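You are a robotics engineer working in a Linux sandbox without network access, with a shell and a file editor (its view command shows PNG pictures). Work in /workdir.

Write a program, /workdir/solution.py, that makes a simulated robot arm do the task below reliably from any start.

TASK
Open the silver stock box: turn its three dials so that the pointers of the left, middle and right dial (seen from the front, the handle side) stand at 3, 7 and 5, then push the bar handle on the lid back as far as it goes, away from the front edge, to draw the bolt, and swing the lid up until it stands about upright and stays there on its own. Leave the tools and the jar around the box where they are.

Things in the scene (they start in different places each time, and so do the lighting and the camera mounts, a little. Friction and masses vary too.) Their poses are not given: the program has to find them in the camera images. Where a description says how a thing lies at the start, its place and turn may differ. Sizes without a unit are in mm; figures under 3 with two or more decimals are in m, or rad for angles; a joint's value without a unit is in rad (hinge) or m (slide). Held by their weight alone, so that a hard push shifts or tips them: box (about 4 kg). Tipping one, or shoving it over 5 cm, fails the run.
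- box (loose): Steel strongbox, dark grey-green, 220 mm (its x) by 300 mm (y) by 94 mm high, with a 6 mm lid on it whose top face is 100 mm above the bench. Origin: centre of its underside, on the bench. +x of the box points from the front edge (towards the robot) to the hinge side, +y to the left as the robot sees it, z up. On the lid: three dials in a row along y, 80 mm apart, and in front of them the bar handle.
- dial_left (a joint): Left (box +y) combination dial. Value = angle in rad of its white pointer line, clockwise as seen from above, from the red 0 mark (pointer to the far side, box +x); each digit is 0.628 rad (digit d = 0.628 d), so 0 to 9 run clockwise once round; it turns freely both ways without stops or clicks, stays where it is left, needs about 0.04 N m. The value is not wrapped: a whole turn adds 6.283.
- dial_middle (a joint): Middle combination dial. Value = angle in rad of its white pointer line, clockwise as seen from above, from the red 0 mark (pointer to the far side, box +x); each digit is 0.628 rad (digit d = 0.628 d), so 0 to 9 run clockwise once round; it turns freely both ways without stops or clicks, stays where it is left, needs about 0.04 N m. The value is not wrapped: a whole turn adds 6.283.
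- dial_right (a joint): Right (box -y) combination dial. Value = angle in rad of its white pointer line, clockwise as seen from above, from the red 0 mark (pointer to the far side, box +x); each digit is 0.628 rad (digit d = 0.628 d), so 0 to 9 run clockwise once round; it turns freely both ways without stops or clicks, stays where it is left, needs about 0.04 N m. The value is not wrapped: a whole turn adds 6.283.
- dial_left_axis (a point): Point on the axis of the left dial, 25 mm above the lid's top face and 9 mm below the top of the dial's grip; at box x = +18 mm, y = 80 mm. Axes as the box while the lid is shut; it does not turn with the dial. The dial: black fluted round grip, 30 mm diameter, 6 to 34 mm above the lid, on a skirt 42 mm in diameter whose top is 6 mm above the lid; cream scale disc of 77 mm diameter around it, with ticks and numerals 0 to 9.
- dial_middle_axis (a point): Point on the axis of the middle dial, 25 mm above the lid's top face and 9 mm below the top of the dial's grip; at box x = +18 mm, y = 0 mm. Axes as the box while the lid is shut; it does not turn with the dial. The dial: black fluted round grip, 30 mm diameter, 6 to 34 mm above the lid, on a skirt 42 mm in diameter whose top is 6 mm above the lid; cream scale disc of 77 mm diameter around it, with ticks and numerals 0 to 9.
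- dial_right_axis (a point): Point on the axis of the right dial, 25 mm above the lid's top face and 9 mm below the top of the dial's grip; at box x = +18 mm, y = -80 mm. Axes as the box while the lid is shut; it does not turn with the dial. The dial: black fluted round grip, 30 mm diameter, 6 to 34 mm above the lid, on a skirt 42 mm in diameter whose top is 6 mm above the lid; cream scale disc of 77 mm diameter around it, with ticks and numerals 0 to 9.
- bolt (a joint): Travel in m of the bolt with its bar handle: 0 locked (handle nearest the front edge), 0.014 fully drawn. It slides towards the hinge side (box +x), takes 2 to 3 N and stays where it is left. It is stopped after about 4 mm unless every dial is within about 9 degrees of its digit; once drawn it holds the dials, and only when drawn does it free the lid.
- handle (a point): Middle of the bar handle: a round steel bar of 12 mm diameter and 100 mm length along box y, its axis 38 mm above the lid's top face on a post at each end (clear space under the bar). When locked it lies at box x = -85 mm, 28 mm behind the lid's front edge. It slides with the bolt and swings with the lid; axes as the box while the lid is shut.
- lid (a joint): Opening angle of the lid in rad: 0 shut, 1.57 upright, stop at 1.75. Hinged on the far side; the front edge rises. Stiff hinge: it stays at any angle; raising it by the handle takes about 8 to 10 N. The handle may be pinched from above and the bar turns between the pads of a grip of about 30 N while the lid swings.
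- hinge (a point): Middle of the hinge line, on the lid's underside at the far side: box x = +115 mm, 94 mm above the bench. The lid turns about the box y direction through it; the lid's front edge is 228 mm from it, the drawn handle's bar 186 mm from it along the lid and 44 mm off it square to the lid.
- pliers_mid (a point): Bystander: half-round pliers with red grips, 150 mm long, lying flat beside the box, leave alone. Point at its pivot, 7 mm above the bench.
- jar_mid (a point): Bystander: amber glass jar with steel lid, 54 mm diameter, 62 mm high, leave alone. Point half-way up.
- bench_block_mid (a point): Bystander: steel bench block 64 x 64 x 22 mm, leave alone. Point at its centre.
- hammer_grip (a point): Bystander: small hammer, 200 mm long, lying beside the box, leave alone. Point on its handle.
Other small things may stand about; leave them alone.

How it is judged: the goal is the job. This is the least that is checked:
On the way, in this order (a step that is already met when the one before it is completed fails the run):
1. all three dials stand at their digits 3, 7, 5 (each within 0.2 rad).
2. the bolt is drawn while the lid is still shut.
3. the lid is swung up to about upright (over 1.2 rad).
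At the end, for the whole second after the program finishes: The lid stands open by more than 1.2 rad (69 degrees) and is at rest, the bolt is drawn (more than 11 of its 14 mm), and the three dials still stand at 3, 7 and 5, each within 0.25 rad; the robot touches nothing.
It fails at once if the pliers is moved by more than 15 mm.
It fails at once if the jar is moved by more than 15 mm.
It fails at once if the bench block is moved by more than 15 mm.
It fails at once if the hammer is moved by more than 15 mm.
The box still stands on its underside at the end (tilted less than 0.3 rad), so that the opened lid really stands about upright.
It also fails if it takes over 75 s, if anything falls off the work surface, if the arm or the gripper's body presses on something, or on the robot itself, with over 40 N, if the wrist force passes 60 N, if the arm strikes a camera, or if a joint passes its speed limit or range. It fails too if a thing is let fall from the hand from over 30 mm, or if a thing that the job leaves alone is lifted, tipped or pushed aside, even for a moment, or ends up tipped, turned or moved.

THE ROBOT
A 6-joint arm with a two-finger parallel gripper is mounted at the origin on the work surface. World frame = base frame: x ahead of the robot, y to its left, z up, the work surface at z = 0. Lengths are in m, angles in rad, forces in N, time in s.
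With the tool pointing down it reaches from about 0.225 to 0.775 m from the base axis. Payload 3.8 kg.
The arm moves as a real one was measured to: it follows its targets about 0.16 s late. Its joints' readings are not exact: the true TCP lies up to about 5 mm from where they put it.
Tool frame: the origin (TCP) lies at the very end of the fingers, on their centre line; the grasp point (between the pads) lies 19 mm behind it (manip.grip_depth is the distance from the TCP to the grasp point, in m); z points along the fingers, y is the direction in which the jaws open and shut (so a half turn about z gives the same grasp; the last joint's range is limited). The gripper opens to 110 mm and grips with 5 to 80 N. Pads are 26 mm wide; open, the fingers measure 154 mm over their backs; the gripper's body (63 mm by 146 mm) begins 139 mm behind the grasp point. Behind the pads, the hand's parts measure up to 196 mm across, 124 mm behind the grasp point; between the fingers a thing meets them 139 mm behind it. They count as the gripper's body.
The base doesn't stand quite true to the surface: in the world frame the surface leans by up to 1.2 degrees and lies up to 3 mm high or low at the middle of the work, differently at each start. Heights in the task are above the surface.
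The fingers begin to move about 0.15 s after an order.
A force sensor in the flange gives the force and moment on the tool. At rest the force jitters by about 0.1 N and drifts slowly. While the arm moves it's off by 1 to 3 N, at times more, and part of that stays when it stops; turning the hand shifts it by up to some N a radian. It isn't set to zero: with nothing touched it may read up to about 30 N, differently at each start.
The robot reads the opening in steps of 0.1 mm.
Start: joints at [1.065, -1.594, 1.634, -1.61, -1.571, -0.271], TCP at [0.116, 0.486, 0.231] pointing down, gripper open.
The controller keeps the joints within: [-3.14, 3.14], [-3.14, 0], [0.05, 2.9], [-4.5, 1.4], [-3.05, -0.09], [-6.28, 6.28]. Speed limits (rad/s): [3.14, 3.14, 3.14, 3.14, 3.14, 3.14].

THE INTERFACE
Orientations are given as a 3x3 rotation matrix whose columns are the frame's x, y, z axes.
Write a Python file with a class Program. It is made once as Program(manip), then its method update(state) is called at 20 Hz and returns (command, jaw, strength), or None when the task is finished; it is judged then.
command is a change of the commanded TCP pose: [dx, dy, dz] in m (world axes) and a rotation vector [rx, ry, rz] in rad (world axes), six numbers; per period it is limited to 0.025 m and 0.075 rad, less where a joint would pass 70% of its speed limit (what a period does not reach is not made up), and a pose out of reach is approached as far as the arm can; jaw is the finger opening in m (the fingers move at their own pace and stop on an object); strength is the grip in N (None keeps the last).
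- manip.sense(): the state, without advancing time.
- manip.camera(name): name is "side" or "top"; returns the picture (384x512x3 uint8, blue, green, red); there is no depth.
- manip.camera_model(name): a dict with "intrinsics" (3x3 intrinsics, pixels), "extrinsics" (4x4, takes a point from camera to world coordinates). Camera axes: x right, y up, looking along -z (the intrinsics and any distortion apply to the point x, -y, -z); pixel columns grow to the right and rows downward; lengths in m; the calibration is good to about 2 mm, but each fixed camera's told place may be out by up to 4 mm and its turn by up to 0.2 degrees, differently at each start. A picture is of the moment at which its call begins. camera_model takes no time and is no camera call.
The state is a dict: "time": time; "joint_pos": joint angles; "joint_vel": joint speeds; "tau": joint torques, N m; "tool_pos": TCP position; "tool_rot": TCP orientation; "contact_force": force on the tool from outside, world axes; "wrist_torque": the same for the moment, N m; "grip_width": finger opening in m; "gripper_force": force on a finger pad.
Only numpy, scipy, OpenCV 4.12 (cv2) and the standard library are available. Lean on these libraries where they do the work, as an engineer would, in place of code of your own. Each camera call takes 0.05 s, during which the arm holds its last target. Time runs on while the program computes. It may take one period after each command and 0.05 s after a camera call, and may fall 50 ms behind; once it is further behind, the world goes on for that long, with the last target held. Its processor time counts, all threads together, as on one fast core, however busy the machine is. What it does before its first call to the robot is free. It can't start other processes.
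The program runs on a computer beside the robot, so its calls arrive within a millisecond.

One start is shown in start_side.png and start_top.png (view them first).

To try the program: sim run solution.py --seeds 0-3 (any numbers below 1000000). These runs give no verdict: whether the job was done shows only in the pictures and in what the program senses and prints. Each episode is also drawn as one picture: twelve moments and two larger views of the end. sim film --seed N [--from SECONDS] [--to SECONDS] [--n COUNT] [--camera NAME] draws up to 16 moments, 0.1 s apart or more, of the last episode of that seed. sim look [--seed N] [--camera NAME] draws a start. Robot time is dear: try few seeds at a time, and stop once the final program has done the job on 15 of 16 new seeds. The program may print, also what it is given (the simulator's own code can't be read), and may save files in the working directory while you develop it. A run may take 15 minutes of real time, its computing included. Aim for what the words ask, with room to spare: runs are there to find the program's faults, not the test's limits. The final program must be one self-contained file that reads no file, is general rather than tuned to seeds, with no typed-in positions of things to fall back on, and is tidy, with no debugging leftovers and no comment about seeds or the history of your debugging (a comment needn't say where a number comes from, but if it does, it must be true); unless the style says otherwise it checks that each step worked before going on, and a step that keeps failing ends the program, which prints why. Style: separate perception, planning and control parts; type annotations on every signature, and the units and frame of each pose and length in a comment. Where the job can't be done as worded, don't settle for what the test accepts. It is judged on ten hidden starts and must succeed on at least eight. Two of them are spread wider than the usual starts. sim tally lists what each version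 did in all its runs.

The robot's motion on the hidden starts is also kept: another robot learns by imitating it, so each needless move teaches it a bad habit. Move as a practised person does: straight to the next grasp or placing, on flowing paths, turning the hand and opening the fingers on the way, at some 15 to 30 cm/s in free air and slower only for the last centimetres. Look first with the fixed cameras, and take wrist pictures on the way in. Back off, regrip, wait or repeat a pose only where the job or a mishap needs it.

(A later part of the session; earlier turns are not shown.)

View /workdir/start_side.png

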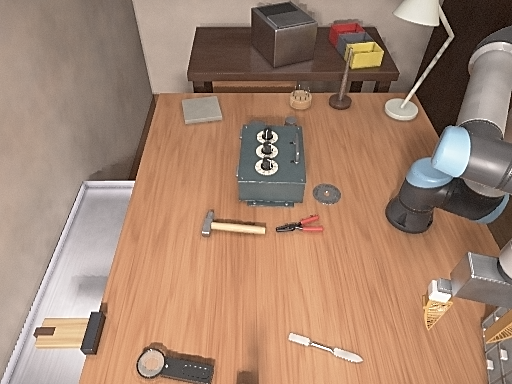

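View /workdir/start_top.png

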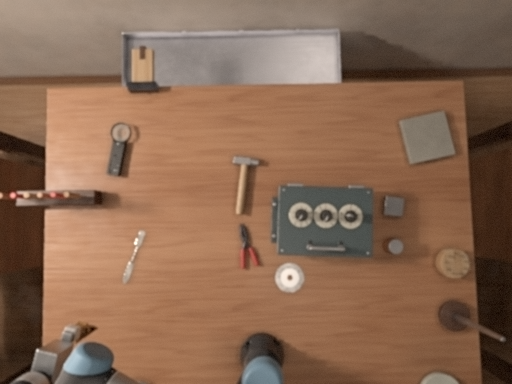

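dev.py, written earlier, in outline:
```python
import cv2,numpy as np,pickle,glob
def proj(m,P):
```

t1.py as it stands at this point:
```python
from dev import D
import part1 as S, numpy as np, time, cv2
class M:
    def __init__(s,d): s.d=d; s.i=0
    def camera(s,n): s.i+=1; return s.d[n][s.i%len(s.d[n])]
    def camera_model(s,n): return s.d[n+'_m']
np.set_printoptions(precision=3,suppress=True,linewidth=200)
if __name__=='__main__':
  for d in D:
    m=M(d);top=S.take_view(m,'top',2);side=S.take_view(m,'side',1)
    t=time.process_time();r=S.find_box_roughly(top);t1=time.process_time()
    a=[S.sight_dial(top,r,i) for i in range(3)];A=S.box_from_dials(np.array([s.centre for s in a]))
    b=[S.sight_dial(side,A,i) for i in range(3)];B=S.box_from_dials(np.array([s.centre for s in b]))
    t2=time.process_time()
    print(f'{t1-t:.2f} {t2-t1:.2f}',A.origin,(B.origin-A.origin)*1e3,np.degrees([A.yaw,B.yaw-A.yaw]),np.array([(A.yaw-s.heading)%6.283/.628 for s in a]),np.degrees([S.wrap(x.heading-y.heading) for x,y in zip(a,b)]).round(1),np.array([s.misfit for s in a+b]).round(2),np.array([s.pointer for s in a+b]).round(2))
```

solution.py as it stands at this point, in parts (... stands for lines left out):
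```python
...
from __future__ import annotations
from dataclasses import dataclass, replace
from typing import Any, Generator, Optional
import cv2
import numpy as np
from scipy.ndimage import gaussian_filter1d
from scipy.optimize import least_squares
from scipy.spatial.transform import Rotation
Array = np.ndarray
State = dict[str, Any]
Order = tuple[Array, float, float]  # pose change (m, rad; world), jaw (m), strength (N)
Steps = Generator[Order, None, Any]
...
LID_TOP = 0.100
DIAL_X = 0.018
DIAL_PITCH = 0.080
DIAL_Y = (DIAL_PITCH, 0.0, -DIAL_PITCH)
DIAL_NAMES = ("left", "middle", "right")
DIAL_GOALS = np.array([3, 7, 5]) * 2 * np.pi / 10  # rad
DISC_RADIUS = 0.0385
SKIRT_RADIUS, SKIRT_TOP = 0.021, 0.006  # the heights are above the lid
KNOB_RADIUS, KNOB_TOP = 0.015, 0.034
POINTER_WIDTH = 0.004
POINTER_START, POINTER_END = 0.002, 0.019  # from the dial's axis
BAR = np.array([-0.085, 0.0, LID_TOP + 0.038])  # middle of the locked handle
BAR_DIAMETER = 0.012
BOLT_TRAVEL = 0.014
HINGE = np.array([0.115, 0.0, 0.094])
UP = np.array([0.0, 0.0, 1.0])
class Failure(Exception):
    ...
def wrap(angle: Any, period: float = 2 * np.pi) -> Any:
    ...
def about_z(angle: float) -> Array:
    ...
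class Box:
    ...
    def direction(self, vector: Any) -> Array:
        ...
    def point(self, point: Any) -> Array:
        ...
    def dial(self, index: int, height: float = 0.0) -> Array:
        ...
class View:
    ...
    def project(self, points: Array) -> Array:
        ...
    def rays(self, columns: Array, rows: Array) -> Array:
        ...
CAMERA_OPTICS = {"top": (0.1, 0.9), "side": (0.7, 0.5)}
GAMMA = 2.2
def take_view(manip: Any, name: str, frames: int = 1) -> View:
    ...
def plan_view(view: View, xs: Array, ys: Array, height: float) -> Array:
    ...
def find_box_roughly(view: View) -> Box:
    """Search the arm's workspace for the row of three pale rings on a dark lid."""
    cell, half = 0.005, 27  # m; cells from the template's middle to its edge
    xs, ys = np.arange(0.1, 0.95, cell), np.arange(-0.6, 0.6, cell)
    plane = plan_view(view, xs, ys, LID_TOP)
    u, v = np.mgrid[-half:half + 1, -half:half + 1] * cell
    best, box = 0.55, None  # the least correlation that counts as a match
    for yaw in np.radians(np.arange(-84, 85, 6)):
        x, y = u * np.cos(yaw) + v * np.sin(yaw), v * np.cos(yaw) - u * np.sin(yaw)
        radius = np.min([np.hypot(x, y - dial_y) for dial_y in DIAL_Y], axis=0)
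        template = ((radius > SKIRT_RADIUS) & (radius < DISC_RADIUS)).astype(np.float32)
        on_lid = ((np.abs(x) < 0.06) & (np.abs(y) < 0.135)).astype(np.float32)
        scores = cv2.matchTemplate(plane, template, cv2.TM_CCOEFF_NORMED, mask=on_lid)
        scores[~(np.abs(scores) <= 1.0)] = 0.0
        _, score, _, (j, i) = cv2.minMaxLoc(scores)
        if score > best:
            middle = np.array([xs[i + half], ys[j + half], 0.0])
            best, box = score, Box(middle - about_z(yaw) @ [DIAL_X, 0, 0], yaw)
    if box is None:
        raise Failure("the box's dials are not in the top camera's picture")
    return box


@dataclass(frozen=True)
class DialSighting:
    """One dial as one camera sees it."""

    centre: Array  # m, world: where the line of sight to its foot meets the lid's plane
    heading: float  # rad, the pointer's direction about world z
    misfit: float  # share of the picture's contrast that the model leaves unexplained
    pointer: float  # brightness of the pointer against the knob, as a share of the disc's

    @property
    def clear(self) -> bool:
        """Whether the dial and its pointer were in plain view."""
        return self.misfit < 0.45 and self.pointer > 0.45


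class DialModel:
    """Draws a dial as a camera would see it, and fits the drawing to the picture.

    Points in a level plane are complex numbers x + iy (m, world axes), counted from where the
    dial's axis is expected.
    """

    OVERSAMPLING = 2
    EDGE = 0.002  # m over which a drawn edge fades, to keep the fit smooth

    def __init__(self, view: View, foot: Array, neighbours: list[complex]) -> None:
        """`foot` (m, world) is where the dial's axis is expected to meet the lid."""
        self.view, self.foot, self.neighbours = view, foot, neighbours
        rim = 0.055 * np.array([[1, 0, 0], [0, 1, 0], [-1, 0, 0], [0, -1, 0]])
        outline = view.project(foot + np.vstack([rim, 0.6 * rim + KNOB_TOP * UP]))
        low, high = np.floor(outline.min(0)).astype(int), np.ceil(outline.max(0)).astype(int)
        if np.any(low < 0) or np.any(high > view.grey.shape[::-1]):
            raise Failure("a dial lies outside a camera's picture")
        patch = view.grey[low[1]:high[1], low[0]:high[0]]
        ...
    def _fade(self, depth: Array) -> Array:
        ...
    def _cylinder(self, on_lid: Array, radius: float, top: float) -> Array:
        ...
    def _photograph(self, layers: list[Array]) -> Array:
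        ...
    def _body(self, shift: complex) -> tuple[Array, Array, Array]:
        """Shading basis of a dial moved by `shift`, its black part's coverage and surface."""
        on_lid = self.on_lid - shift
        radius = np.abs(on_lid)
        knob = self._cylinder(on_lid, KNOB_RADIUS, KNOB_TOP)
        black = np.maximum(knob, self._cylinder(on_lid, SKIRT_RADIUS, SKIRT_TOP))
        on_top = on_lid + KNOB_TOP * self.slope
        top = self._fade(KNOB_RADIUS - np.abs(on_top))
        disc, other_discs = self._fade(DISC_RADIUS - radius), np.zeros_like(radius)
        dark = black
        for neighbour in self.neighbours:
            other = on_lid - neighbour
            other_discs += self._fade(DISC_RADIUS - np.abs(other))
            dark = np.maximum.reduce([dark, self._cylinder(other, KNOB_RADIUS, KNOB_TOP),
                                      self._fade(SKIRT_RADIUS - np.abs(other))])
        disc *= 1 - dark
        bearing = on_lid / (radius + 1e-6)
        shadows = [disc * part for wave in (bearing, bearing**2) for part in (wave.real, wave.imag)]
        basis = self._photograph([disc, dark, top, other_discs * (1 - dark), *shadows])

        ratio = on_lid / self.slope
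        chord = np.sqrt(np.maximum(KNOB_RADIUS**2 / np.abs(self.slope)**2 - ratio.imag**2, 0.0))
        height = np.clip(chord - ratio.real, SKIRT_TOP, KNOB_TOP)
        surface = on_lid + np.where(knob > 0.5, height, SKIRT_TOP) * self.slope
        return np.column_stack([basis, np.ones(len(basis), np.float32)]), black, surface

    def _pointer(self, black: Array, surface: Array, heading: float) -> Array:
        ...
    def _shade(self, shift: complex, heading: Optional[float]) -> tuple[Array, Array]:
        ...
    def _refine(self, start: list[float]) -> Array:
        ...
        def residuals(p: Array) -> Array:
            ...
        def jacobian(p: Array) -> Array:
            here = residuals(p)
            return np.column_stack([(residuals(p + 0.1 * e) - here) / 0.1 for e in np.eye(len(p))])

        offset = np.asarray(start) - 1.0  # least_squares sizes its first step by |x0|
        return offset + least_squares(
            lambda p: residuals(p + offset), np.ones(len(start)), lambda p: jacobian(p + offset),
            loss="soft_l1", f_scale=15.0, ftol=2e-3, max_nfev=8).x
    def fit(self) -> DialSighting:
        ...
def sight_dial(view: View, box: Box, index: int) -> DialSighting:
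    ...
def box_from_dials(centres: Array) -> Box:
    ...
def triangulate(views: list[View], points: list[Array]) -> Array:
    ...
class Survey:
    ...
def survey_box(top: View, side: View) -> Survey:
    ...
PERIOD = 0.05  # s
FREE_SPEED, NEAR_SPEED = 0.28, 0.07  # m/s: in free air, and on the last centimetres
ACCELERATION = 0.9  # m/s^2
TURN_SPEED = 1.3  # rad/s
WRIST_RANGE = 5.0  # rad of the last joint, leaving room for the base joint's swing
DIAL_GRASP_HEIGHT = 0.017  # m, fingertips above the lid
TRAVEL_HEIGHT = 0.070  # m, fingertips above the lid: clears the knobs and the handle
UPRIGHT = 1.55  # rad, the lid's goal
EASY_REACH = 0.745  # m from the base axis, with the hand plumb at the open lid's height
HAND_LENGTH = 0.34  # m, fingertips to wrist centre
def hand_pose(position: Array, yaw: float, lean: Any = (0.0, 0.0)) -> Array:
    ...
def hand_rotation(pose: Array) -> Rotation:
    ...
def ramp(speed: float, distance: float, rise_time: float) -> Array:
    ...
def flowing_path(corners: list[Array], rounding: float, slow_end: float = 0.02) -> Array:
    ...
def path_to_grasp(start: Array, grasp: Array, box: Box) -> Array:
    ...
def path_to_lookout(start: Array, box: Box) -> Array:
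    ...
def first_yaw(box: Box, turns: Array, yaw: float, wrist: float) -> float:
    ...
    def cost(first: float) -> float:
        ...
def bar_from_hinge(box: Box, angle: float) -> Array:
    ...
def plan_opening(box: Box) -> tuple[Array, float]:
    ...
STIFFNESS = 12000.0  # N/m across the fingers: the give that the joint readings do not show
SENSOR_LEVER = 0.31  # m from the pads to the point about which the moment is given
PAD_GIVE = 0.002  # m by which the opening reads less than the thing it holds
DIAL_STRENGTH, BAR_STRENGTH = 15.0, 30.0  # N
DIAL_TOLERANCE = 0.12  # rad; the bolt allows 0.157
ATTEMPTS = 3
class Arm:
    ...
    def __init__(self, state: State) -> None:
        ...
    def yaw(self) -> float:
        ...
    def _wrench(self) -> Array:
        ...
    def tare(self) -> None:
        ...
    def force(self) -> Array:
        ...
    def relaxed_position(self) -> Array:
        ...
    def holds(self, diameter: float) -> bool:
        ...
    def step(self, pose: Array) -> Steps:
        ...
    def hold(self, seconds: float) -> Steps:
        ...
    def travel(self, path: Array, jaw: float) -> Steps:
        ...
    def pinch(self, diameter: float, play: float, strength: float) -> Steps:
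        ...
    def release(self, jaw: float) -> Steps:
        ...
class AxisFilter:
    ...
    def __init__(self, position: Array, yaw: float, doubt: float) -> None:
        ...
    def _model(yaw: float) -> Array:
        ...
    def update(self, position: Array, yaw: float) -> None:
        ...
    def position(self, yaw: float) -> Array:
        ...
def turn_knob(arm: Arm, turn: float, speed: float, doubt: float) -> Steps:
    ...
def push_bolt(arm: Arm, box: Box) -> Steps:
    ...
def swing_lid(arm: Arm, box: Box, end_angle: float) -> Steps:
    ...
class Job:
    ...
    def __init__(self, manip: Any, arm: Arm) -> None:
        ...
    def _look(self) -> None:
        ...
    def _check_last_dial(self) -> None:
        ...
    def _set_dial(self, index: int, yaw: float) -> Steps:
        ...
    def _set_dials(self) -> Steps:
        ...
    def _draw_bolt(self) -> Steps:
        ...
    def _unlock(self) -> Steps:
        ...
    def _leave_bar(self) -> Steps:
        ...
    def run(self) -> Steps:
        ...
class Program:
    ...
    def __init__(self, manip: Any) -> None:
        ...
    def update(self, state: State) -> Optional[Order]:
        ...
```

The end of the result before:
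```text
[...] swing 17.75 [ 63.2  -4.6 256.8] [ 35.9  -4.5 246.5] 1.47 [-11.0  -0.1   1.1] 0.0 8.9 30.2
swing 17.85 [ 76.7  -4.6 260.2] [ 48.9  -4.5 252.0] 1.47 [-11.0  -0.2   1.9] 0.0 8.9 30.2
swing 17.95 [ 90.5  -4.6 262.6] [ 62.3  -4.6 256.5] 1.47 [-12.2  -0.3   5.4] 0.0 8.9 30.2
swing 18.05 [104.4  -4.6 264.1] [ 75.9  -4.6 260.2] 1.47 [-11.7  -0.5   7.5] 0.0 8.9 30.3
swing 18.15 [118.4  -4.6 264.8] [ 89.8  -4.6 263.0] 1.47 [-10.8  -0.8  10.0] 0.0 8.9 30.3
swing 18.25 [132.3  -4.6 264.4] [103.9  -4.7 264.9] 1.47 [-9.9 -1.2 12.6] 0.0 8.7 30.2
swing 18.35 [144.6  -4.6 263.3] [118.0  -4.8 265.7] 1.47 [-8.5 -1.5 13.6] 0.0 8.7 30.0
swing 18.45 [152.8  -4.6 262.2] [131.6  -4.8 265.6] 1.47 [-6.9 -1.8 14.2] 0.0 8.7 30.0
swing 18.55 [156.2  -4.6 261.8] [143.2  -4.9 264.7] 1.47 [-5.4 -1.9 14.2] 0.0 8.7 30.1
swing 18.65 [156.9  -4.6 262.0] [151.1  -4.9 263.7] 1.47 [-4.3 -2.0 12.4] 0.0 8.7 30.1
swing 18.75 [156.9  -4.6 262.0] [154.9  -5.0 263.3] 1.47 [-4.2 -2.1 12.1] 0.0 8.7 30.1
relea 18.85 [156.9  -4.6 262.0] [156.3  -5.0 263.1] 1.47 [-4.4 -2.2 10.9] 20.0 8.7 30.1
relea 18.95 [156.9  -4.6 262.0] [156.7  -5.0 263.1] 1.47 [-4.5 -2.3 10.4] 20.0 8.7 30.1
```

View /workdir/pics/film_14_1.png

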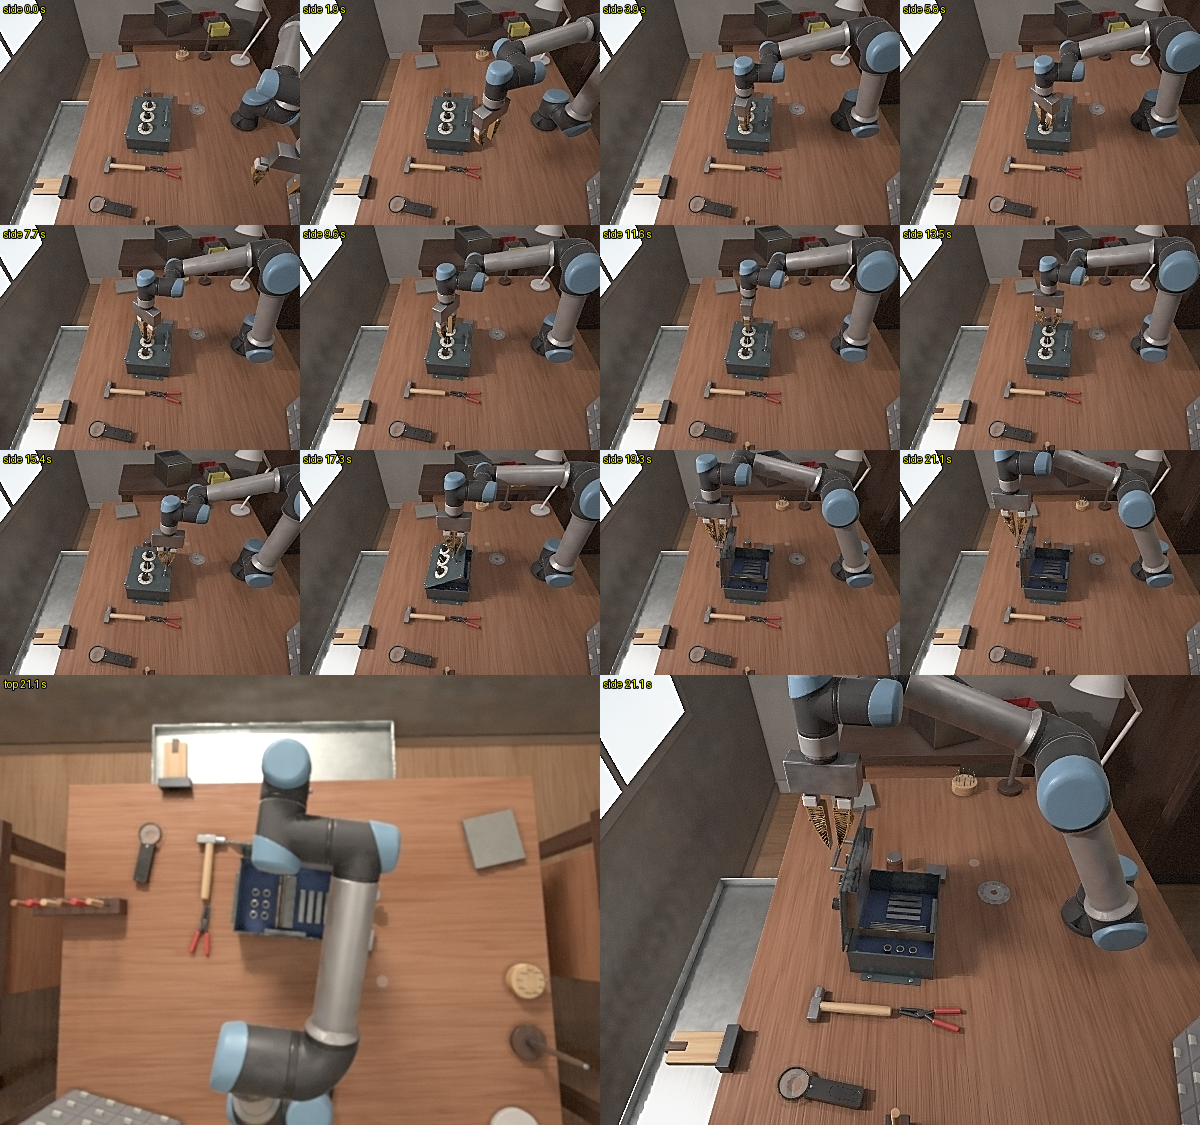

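```bash
cd /workdir; cat > dbg2.py <<'E'

_tv=take_view;_V=[]
def take_view(*a):
    v=_tv(*a);_V.append(v);return v
def _run(self):
    yield from self._set_dials()
    yield from self.arm.travel(path_to_lookout(self.arm.pose, self.box), self.arm.jaw)
    yield from self.arm.hold(.2)
    t=self.turns;b=self.survey.box
    self._look();print('turns',t.round(2),'error',-self.turns.round(3),'moved',((self.box.origin-b.origin)*1e3).round(1),round(self.box.yaw-b.yaw,3),'first',_S[:6])
    _p.dump(_V,open(f'/workdir/views/{_t.time_ns()}.pkl','wb'))
Job.run=_run
E
mkdir -p views; cat solution.py dbg.py dbg2.py > e2.py; sim run e2.py --seeds 1-3 | grep -v drawn
cat > ov.py <<'E'
import pickle,numpy as np,cv2,glob,sys,solution as S
sys.modules['program']=S
from dev import proj
T=[]
for f in sorted(glob.glob('logs/*'))[int(sys.argv[1]):int(sys.argv[2]) or None]:
    L,P,M,B=pickle.load(open(f,'rb'));b=B[0].box_in_side
    u=proj(M[0],b.point([.04,0,.14])).astype(int);k=3
    im=cv2.resize(cv2.getRectSubPix(P[0],(150,170),(float(u[0])-.5,float(u[1])-.5)),None,fx=k,fy=k,interpolation=cv2.INTER_CUBIC)
    for pts in([[-.11,.15,0],[.11,.15,0],[.11,.15,.094],[-.11,.15,.094],[-.11,.15,0]],[[-.11,.15,.094],[-.11,-.15,.094]],[[.115,.15,.094],[.115,.15,.322],[.115,-.15,.322]]):
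        q=(proj(M[0],np.array([b.point(p) for p in pts]))-u+[75.5,85.5])*k-.5
        cv2.polylines(im,[q.round().astype(np.int32)],False,(0,255,0),1)
    T.append(im)
while len(T)%4:T.append(T[0]*0)
cv2.imwrite('z.png',np.vstack([np.hstack(T[i:i+4]) for i in range(0,len(T),4)]))
E
python3 ov.py 0 1
```

View /workdir/z.png

```text
seed 1: ran (16.83 s, 0.38 s of it while the program computed)
  peaks (forces smoothed over 0.04 s; joint_speed as a share of its limit): {'wrist_N': 5.26, 'joint_speed': 0.44}
  printed:
    turns [-1.    1.36 -2.07] error [-0.066  0.076 -0.097] moved [-0.  0. -0.] -0.001 first [(0, 0.97, 0.27, 0.68, [1.4, -1.1]), (1, -1.372, 0.23, 0.68, [1.7, -1.1]), (2, 2.08, 0.25, 1.12, [1.5, -1.0]), (0, 1.038, 0.23, 0.79, [2.3, -6.1]), (1, -1.357, 0.25, 0.66, [2.3, -6.2]), (2, 2.053, 0.28, 0.76, [2.3, -6.1])]
    /workdir/logs/1799214457742348588.pkl box [0.545 0.054 0.001] -0.1 [2.89 3.03 5.21] end 1.55
    checks [(0, -0.074, 0.22, 0.87, [0.1, 0.0]), (1, 0.095, 0.27, 0.59, [-0.1, -0.1]), (0, -0.05, 0.27, 0.85, [1.5, -1.2]), (1, 0.064, 0.23, 0.99, [1.7, -1.1]), (2, -0.064, 0.27, 0.66, [1.4, -1.1]), (0, -0.082, 0.23, 0.84, [2.3, -6.0]), (1, 0.088, 0.26, 0.56, [2.2, -6.1]), (2, -0.131, 0.26, 0.71, [2.3, -6.1])]
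    trave@0.0:1.0 pinch@3.0:5.9 turn_@4.2:2.4 relea@5.6:0.2 trave@5.8:1.0 pinch@6.9:0.2 turn_@7.6:0.3 relea@9.0:0.2 trave@9.2:1.1 pinch@10.3:0.3 turn_@11.0:0.5 relea@12.9:0.5 trave@13.2:1.2 _run@14.9:1.1 minelbow 1.58
seed 2: ran (16.57 s, 0.47 s of it while the program computed)
  peaks (forces smoothed over 0.04 s; joint_speed as a share of its limit): {'wrist_N': 4.11, 'joint_speed': 0.41}
  printed:
    turns [-1.33  0.74 -1.73] error [ 0.011 -0.062  0.013] moved [ 0. -0. -0.] 0.0 first [(0, 1.289, 0.3, 1.19, [-3.5, 3.0]), (1, -0.786, 0.34, 1.53, [-0.8, 0.9]), (2, 1.657, 0.31, 1.36, [2.4, -0.9]), (0, 1.332, 0.25, 0.93, [1.6, 4.1]), (1, -0.738, 0.29, 1.05, [1.9, 5.1]), (2, 1.757, 0.24, 0.88, [2.5, 6.6])]
    /workdir/logs/1799214457130545114.pkl box [ 0.524  0.006 -0.001] -0.48 [3.22 3.66 4.87] end 1.55
    checks [(0, 0.038, 0.37, 0.85, [-0.3, -1.4]), (1, -0.012, 0.42, 0.57, [-0.1, -0.4]), (0, -0.046, 0.31, 1.18, [-3.4, 3.0]), (1, -0.112, 0.35, 1.65, [-0.7, 0.9]), (2, -0.026, 0.33, 1.26, [2.4, -0.9]), (0, 0.022, 0.25, 1.06, [1.6, 4.2]), (1, -0.058, 0.3, 0.7, [1.9, 5.1]), (2, 0.007, 0.26, 1.08, [2.5, 6.6])]
    trave@0.0:1.2 pinch@3.2:5.1 turn_@4.3:2.2 relea@6.1:0.4 trave@6.3:1.1 pinch@7.4:0.4 turn_@8.1:0.4 relea@9.1:0.1 trave@9.3:1.2 pinch@10.4:0.2 turn_@11.1:0.4 relea@12.8:0.3 trave@13.0:1.1 _run@14.6:0.7 minelbow 1.61
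seed 3: ran (19.77 s, 0.33 s of it while the program computed)
  peaks (forces smoothed over 0.04 s; joint_speed as a share of its limit): {'wrist_N': 3.85, 'joint_speed': 0.4}
  printed:
    The middle dial is 0.13 rad off; turning it again.
    turns [-1.95  0.13 -1.01] error [ 0.089 -0.006  0.055] moved [ 0. -0. -0.] 0.0 first [(0, 1.943, 0.25, 1.26, [1.3, 1.0]), (1, -1.519, 0.33, 1.17, [2.1, 0.4]), (2, 1.003, 0.29, 1.55, [2.7, 0.5]), (0, 1.949, 0.21, 0.94, [-0.6, 2.3]), (1, -1.515, 0.25, 0.79, [-0.7, 2.6]), (2, 1.005, 0.24, 1.05, [-0.8, 3.2])]
    /workdir/logs/1799214459912232080.pkl box [ 0.509 -0.005 -0.001] -0.2 [3.83 2.89 4.15] end 1.55
    checks [(0, 0.108, 0.22, 0.93, [-0.1, -0.3]), (1, -0.135, 0.31, 0.65, [-0.0, -0.0]), (2, 0.287, 0.6, 1.82, [-0.2, -0.5]), (0, 0.07, 0.26, 0.88, [1.3, 0.9]), (1, -0.033, 0.35, 1.3, [2.2, 0.5]), (2, 0.049, 0.3, 1.28, [2.7, 0.5]), (0, 0.1, 0.22, 0.86, [-0.7, 2.5]), (1, 0.013, 0.28, 0.88, [-0.8, 2.7]), (2, 0.052, 0.22, 0.83, [-0.7, 3.3])]
    trave@0.0:1.2 pinch@3.1:4.3 turn_@4.2:1.3 relea@6.7:0.3 trave@6.9:1.3 pinch@8.0:0.4 turn_@8.7:0.4 relea@10.2:0.3 trave@10.4:1.3 pinch@11.5:1.0 turn_@12.2:1.2 relea@13.4:0.1 trave@13.6:1.3 pinch@14.7:1.5 turn_@15.4:1.8 relea@15.8:0.2 trave@16.0:1.1 _run@17.9:0.8 minelbow 1.63
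3 run
```

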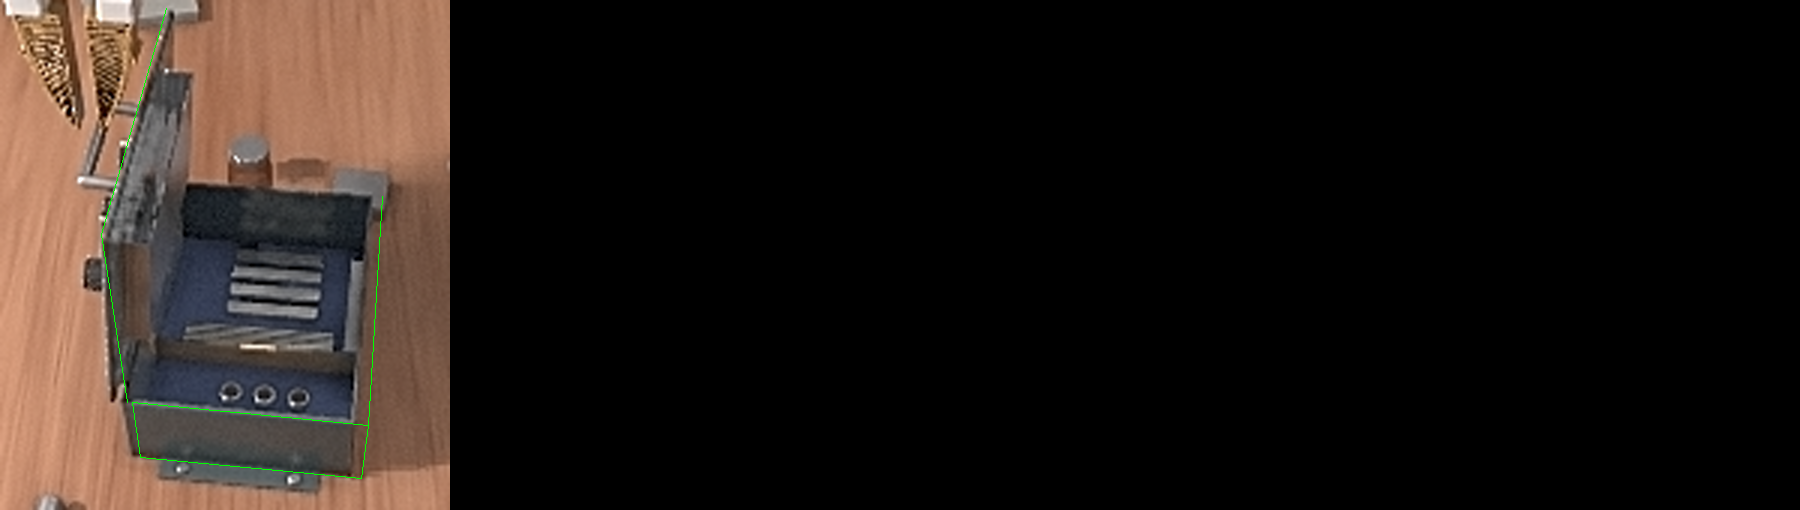

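```bash
cd /workdir; cat > t4.py <<'E'
import pickle,numpy as np,glob,sys,solution as S,time
sys.modules['program']=S
from scipy.optimize import least_squares
np.set_printoptions(precision=3,suppress=True,linewidth=200)
def model(v,b,i,lean=0):
    foot=b.dial(i);m=S.DialModel(v,foot,[complex(*(b.dial(k)-foot)[:2]) for k in range(3) if abs(k-i)==1]);m.slope=m.slope-np.complex64(lean);return m
def lateral(v,b,i):
    m=model(v,b,i);s=m.fit();s0=m.slope.copy();d=1j*s0.mean()/abs(s0.mean());sh=(s.centre-m.foot)*1e3
    def r(p):
        m.slope=s0-np.complex64(d*(p[3]-10)*.03);return m._shade(complex(p[0]-10,p[1]-10)*1e-3,(p[2]-100)*.1)[0]
    p=least_squares(r,[sh[0]+10,sh[1]+10,s.heading*10+100,10],diff_step=[.01,.01,.001,.01],loss='soft_l1',f_scale=15).x
    return d,(p[3]-10)*.03
def go(top,side):
    sv=S.survey_box(top,side);r=S.find_box_roughly(top);A=S.box_from_dials(np.array([S.sight_dial(top,r,i).centre for i in range(3)]));B=sv.box_in_side
    a=[S.sight_dial(top,A,i) for i in range(3)];b=[S.sight_dial(side,B,i) for i in range(3)]
    z=[]
    for x,y in zip(a,b):
        u=x.centre-top.position;w=y.centre-side.position
        t=np.linalg.lstsq(np.c_[u,-w],y.centre-x.centre,rcond=None)[0];z.append((x.centre+t[0]*u)[2])
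    row=1j*np.exp(1j*A.yaw);tr=-(z[0]-z[2])/.16
    L=[lateral(side,B,i) for i in range(3)]
    M=np.array([[d.real,d.imag] for d,_ in L]+[[row.real,row.imag]]);l=np.linalg.lstsq(M,[x for _,x in L]+[tr],rcond=None)[0];lean=complex(*l)
    h=np.array([[A.yaw-model(v,bb,i,lean).fit().heading for i in range(3)] for v,bb in((top,A),(side,B))])
    h0=np.array([[A.yaw-s.heading for s in q] for q in(a,b)])
    print('lat',np.degrees([x for _,x in L]),'row %.2f'%np.degrees(tr),'lean',np.degrees(l),'top-side',S.wrap(h[0]-h[1]),S.wrap(h0[0]-h0[1]))
    return h,h0,sv
if __name__=='__main__':
  for f in sorted(glob.glob('views/*')):
    V=pickle.load(open(f,'rb'))
    h,h0,sv=go(*V[:2]);g,g0,_=go(*V[-2:]);t=S.wrap(S.DIAL_GOALS-sv.dials)
    print('  turns',t,'\n  with lean',S.wrap(g-h-t).ravel(),'\n  without  ',S.wrap(g0-h0-t).ravel())
  from t1 import M,D
  for d in D: m=M(d);go(S.take_view(m,'top',2),S.take_view(m,'side'))
E
OMP_NUM_THREADS=1 python3 t4.py
```

```text
lat [0.939 0.828 0.657] row -1.23 lean [-0.777 -0.998] top-side [ 0.016  0.02  -0.056] [ 0.004 -0.002 -0.058]
lat [ 1.275  0.633 -0.647] row -1.19 lean [-0.366 -1.266] top-side [-0.071  0.007  0.02 ] [-0.025 -0.01   0.009]
  turns [-1.334  0.739 -1.73 ] 
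  with lean [-0.042 -0.085  0.089  0.045 -0.072  0.013] 
  without   [-0.001 -0.067  0.046  0.028 -0.058 -0.02 ]
lat [-0.141 -1.95  -0.068] row -0.04 lean [ 0.724 -0.118] top-side [-0.064 -0.013 -0.003] [-0.065 -0.012  0.025]
lat [-0.441 -2.065  0.004] row -0.11 lean [ 0.839 -0.193] top-side [ 0.025 -0.032  0.08 ] [ 0.025 -0.033  0.047]
  turns [-1.004  1.364 -2.067] 
  with lean [ 0.002  0.031 -0.027 -0.086  0.05  -0.11 ] 
  without   [-0.019  0.074 -0.102 -0.109  0.095 -0.124]
lat [1.249 1.753 1.054] row -0.39 lean [-1.347 -0.133] top-side [0.008 0.013 0.025] [0.004 0.008 0.007]
lat [1.55  1.348 0.972] row -0.37 lean [-1.284 -0.129] top-side [-0.011 -0.013 -0.036] [-0.02  -0.035  0.002]
  turns [-1.95   1.513 -1.008] 
  with lean [-0.021  0.023  0.031 -0.002  0.049  0.092] 
  without   [ 0.077 -0.028  0.054  0.101  0.015  0.058]
lat [-0.385 -1.634  0.482] row -0.88 lean [ 0.622 -1.087] top-side [ 0.026  0.067 -0.009] [0.011 0.036 0.007]
lat [-0.19  -1.938 -0.066] row -0.05 lean [ 0.735 -0.13 ] top-side [-0.061 -0.007 -0.009] [-0.063 -0.007  0.019]
lat [0.903 0.849 0.702] row -1.23 lean [-0.788 -0.985] top-side [ 0.014  0.024 -0.059] [-0.001 -0.001 -0.057]
lat [ 0.005 -0.    -1.069] row 0.01 lean [ 0.365 -0.096] top-side [ 0.078 -0.024  0.067] [ 0.057 -0.028  0.065]
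lat [1.336 1.191 1.201] row -0.39 lean [-1.237 -0.148] top-side [0.009 0.01  0.026] [0.003 0.005 0.018]
lat [2.281 2.012 1.35 ] row -0.96 lean [-1.851 -0.321] top-side [-0.012 -0.02   0.024] [-0.027 -0.036 -0.   ]
lat [-1.609 -2.077 -1.364] row -0.13 lean [1.64  0.624] top-side [-0.037 -0.051 -0.045] [-0.017 -0.019  0.004]
lat [-0.    -0.252 -0.066] row -0.67 lean [ 0.188 -0.66 ] top-side [0.055 0.078 0.04 ] [0.062 0.069 0.03 ]
lat [-1.705 -1.32  -1.629] row -0.19 lean [1.558 0.159] top-side [-0.017  0.083  0.014] [-0.008  0.063  0.011]
lat [ 1.247 -0.414  0.416] row 0.09 lean [-0.425  0.199] top-side [-0.011  0.079  0.006] [ 0.     0.088 -0.   ]
lat [-1.024 -1.675 -1.176] row -0.37 lean [ 1.277 -0.798] top-side [ 0.004  0.131 -0.017] [-0.007  0.025 -0.   ]
lat [1.639 1.021 0.531] row 0.15 lean [-1.049  0.739] top-side [-0.004  0.009  0.013] [-0.006  0.017 -0.013]
```

```bash
cd /workdir; python3 - <<'E'
s=open('solution.py').read()
s=s.replace('''        shadows = [disc * part for wave in (bearing, bearing**2) for part in (wave.real, wave.imag)]
''','''        waves = np.cumprod([bearing] * self.SHADOW_WAVES, axis=0)
        shadows = [*(disc * waves.real), *(disc * waves.imag)]
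''').replace("    OVERSAMPLING = 2\n","    OVERSAMPLING = 2\n    SHADOW_WAVES = 2\n    FS=15.\n    DZ=0.\n    RINGS=()\n    KS=0\n").replace("f_scale=15.0","f_scale=self.FS")
s=s.replace("disc, other_discs = self._fade(DISC_RADIUS - radius)","disc, other_discs = self._fade(DISC_RADIUS - np.abs(on_lid+self.DZ*self.slope))")
s=s.replace("        basis = self._photograph([disc, dark","        shadows+=[disc*self._fade(r-radius) for r in self.RINGS]\n        if self.KS: shadows+=[knob, knob*(1-top)*(on_lid/self.slope).imag*50, black*(1-knob)*bearing.real, black*(1-knob)*bearing.imag]\n        basis = self._photograph([disc, dark")
open('sv.py','w').write(s)
E
cat > t5.py <<'E'
import pickle,numpy as np,glob,sys,sv as S,time
sys.modules['program']=S
import t4; t4.S=S; sys.modules['program']=S
from t4 import model,lateral
from t1 import M,D
from multiprocessing import Pool
from dataclasses import replace
pairs=[]
for f in sorted(glob.glob('views/*')):
    V=pickle.load(open(f,'rb'));pairs+=[V[:2],V[-2:]]
nv=len(pairs)
for d in D: m=M(d);pairs.append([S.take_view(m,'top',2),S.take_view(m,'side')])
pre=[]
for top,side in pairs:
    sv=S.survey_box(top,side);r=S.find_box_roughly(top);A=S.box_from_dials(np.array([S.sight_dial(top,r,i).centre for i in range(3)]));pre.append((sv,A))
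def go(k):
    top,side=pairs[k];sv,A=pre[k];B=sv.box_in_side
    a=[S.sight_dial(top,A,i) for i in range(3)];b=[S.sight_dial(side,B,i) for i in range(3)]
    z=[]
    for x,y in zip(a,b):
        u=x.centre-top.position;w=y.centre-side.position
        t=np.linalg.lstsq(np.c_[u,-w],y.centre-x.centre,rcond=None)[0];z.append((x.centre+t[0]*u)[2])
    row=1j*np.exp(1j*A.yaw);tr=-(z[0]-z[2])/.16
    L=[lateral(side,B,i) for i in range(3)]
    Mx=np.array([[d.real,d.imag] for d,_ in L]+[[row.real,row.imag]]);l=np.linalg.lstsq(Mx,[x for _,x in L]+[tr],rcond=None)[0];lean=complex(*l)
    h=np.array([[A.yaw-model(v,bb,i,lean).fit().heading for i in range(3)] for v,bb in((top,A),(side,B))])
    c=lambda q:np.linalg.norm(q[0].centre+q[2].centre-2*q[1].centre)*1e3
    return h,np.degrees(np.std([x for _,x in L],ddof=1)),np.degrees(l),c(a),c(b),np.mean([s.misfit for s in a]),np.mean([s.misfit for s in b])
def ev(cfg):
    for k,v in cfg.items(): setattr(S.DialModel if hasattr(S.DialModel,k) else S,k,v)
    R=[go(k) for k in range(len(pairs))]
    d=np.array([S.wrap(r[0][0]-r[0][1]) for r in R]);e=np.array([S.wrap(R[k+1][0]-R[k][0]-S.wrap(S.DIAL_GOALS-pre[k][0].dials)) for k in range(0,nv,2)])
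    rms=lambda x:np.sqrt(np.mean(np.square(x)))
    return f"{cfg} diff {d.mean():.3f} {rms(d):.3f} {abs(d).max():.3f} turn top {rms(e[:,0]):.3f} side {rms(e[:,1]):.3f} both {rms(e.mean(1)):.3f} latsd {rms([r[1] for r in R]):.2f} lean {np.mean([r[2] for r in R],0)} max {max(np.hypot(*r[2]) for r in R):.2f} col {rms([r[3] for r in R]):.2f} {rms([r[4] for r in R]):.2f} mis {np.mean([r[5:] for r in R],0)}"
if __name__=='__main__':
    with Pool(4,maxtasksperchild=1) as p:
        for r in p.imap(ev,eval(sys.argv[1])):print(r)
E
OMP_NUM_THREADS=1 python3 t5.py "[{},dict(SHADOW_WAVES=4),dict(SHADOW_WAVES=6),dict(SHADOW_WAVES=10),dict(SHADOW_WAVES=6,RINGS=(.028,.035)),dict(SHADOW_WAVES=6,KS=1),dict(SHADOW_WAVES=6,DZ=.001),dict(SHADOW_WAVES=6,FS=5.),dict(SHADOW_WAVES=6,FS=50.),dict(SHADOW_WAVES=6,OVERSAMPLING=3),dict(SHADOW_WAVES=6,KNOB_RADIUS=.0155),dict(SHADOW_WAVES=6,KNOB_RADIUS=.0145)]"
```

```text
{} diff 0.007 0.043 0.131 turn top 0.048 side 0.067 both 0.049 latsd 0.65 lean [-0.065 -0.297] max 1.88 col 0.88 0.55 mis [0.293 0.242]
{'SHADOW_WAVES': 4} diff 0.007 0.038 0.108 turn top 0.047 side 0.078 both 0.057 latsd 0.61 lean [-0.074 -0.364] max 1.36 col 0.73 0.53 mis [0.226 0.221]
{'SHADOW_WAVES': 6} diff 0.008 0.040 0.099 turn top 0.057 side 0.097 both 0.072 latsd 0.52 lean [-0.069 -0.389] max 1.48 col 0.71 0.51 mis [0.213 0.213]
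{'SHADOW_WAVES': 10} diff 0.004 0.039 0.100 turn top 0.044 side 0.076 both 0.055 latsd 0.52 lean [ 0.006 -0.376] max 1.38 col 0.66 0.53 mis [0.189 0.183]
{'SHADOW_WAVES': 6, 'RINGS': (0.028, 0.035)} diff 0.003 0.038 0.096 turn top 0.056 side 0.096 both 0.070 latsd 0.57 lean [-0.03141575 -0.37603493] max 1.55 col 0.67 0.43 mis [0.18970137 0.20852334]
{'SHADOW_WAVES': 6, 'KS': 1} diff -0.019 0.049 0.174 turn top 0.050 side 0.091 both 0.062 latsd 0.56 lean [-0.02529147 -0.44319494] max 1.63 col 0.70 0.58 mis [0.20004247 0.2068321 ]
{'SHADOW_WAVES': 6, 'DZ': 0.001} diff 0.023 0.052 0.142 turn top 0.052 side 0.114 both 0.078 latsd 0.56 lean [ 0.05330022 -0.40227506] max 1.42 col 0.71 0.63 mis [0.2112905  0.22075842]
{'SHADOW_WAVES': 6, 'FS': 5.0} diff 0.010 0.039 0.095 turn top 0.057 side 0.087 both 0.067 latsd 0.55 lean [-0.06204252 -0.41179908] max 1.51 col 0.77 0.55 mis [0.21336479 0.21326765]
{'SHADOW_WAVES': 6, 'FS': 50.0} diff 0.007 0.037 0.107 turn top 0.056 side 0.098 both 0.073 latsd 0.52 lean [-0.06811597 -0.38334843] max 1.46 col 0.68 0.49 mis [0.21296586 0.21277093]
{'SHADOW_WAVES': 6, 'OVERSAMPLING': 3} diff 0.008 0.032 0.075 turn top 0.058 side 0.089 both 0.070 latsd 0.63 lean [-0.01054721 -0.43075236] max 1.55 col 0.72 0.47 mis [0.21292632 0.21382029]
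{'SHADOW_WAVES': 6, 'KNOB_RADIUS': 0.0155} diff -0.004 0.035 0.107 turn top 0.054 side 0.094 both 0.071 latsd 0.63 lean [-0.14995539 -0.36121818] max 1.54 col 0.70 0.52 mis [0.21290108 0.21451146]
{'SHADOW_WAVES': 6, 'KNOB_RADIUS': 0.0145} diff 0.017 0.042 0.092 turn top 0.063 side 0.089 both 0.071 latsd 0.55 lean [-0.06134659 -0.41042528] max 1.41 col 0.73 0.51 mis [0.21330763 0.21354443]
```

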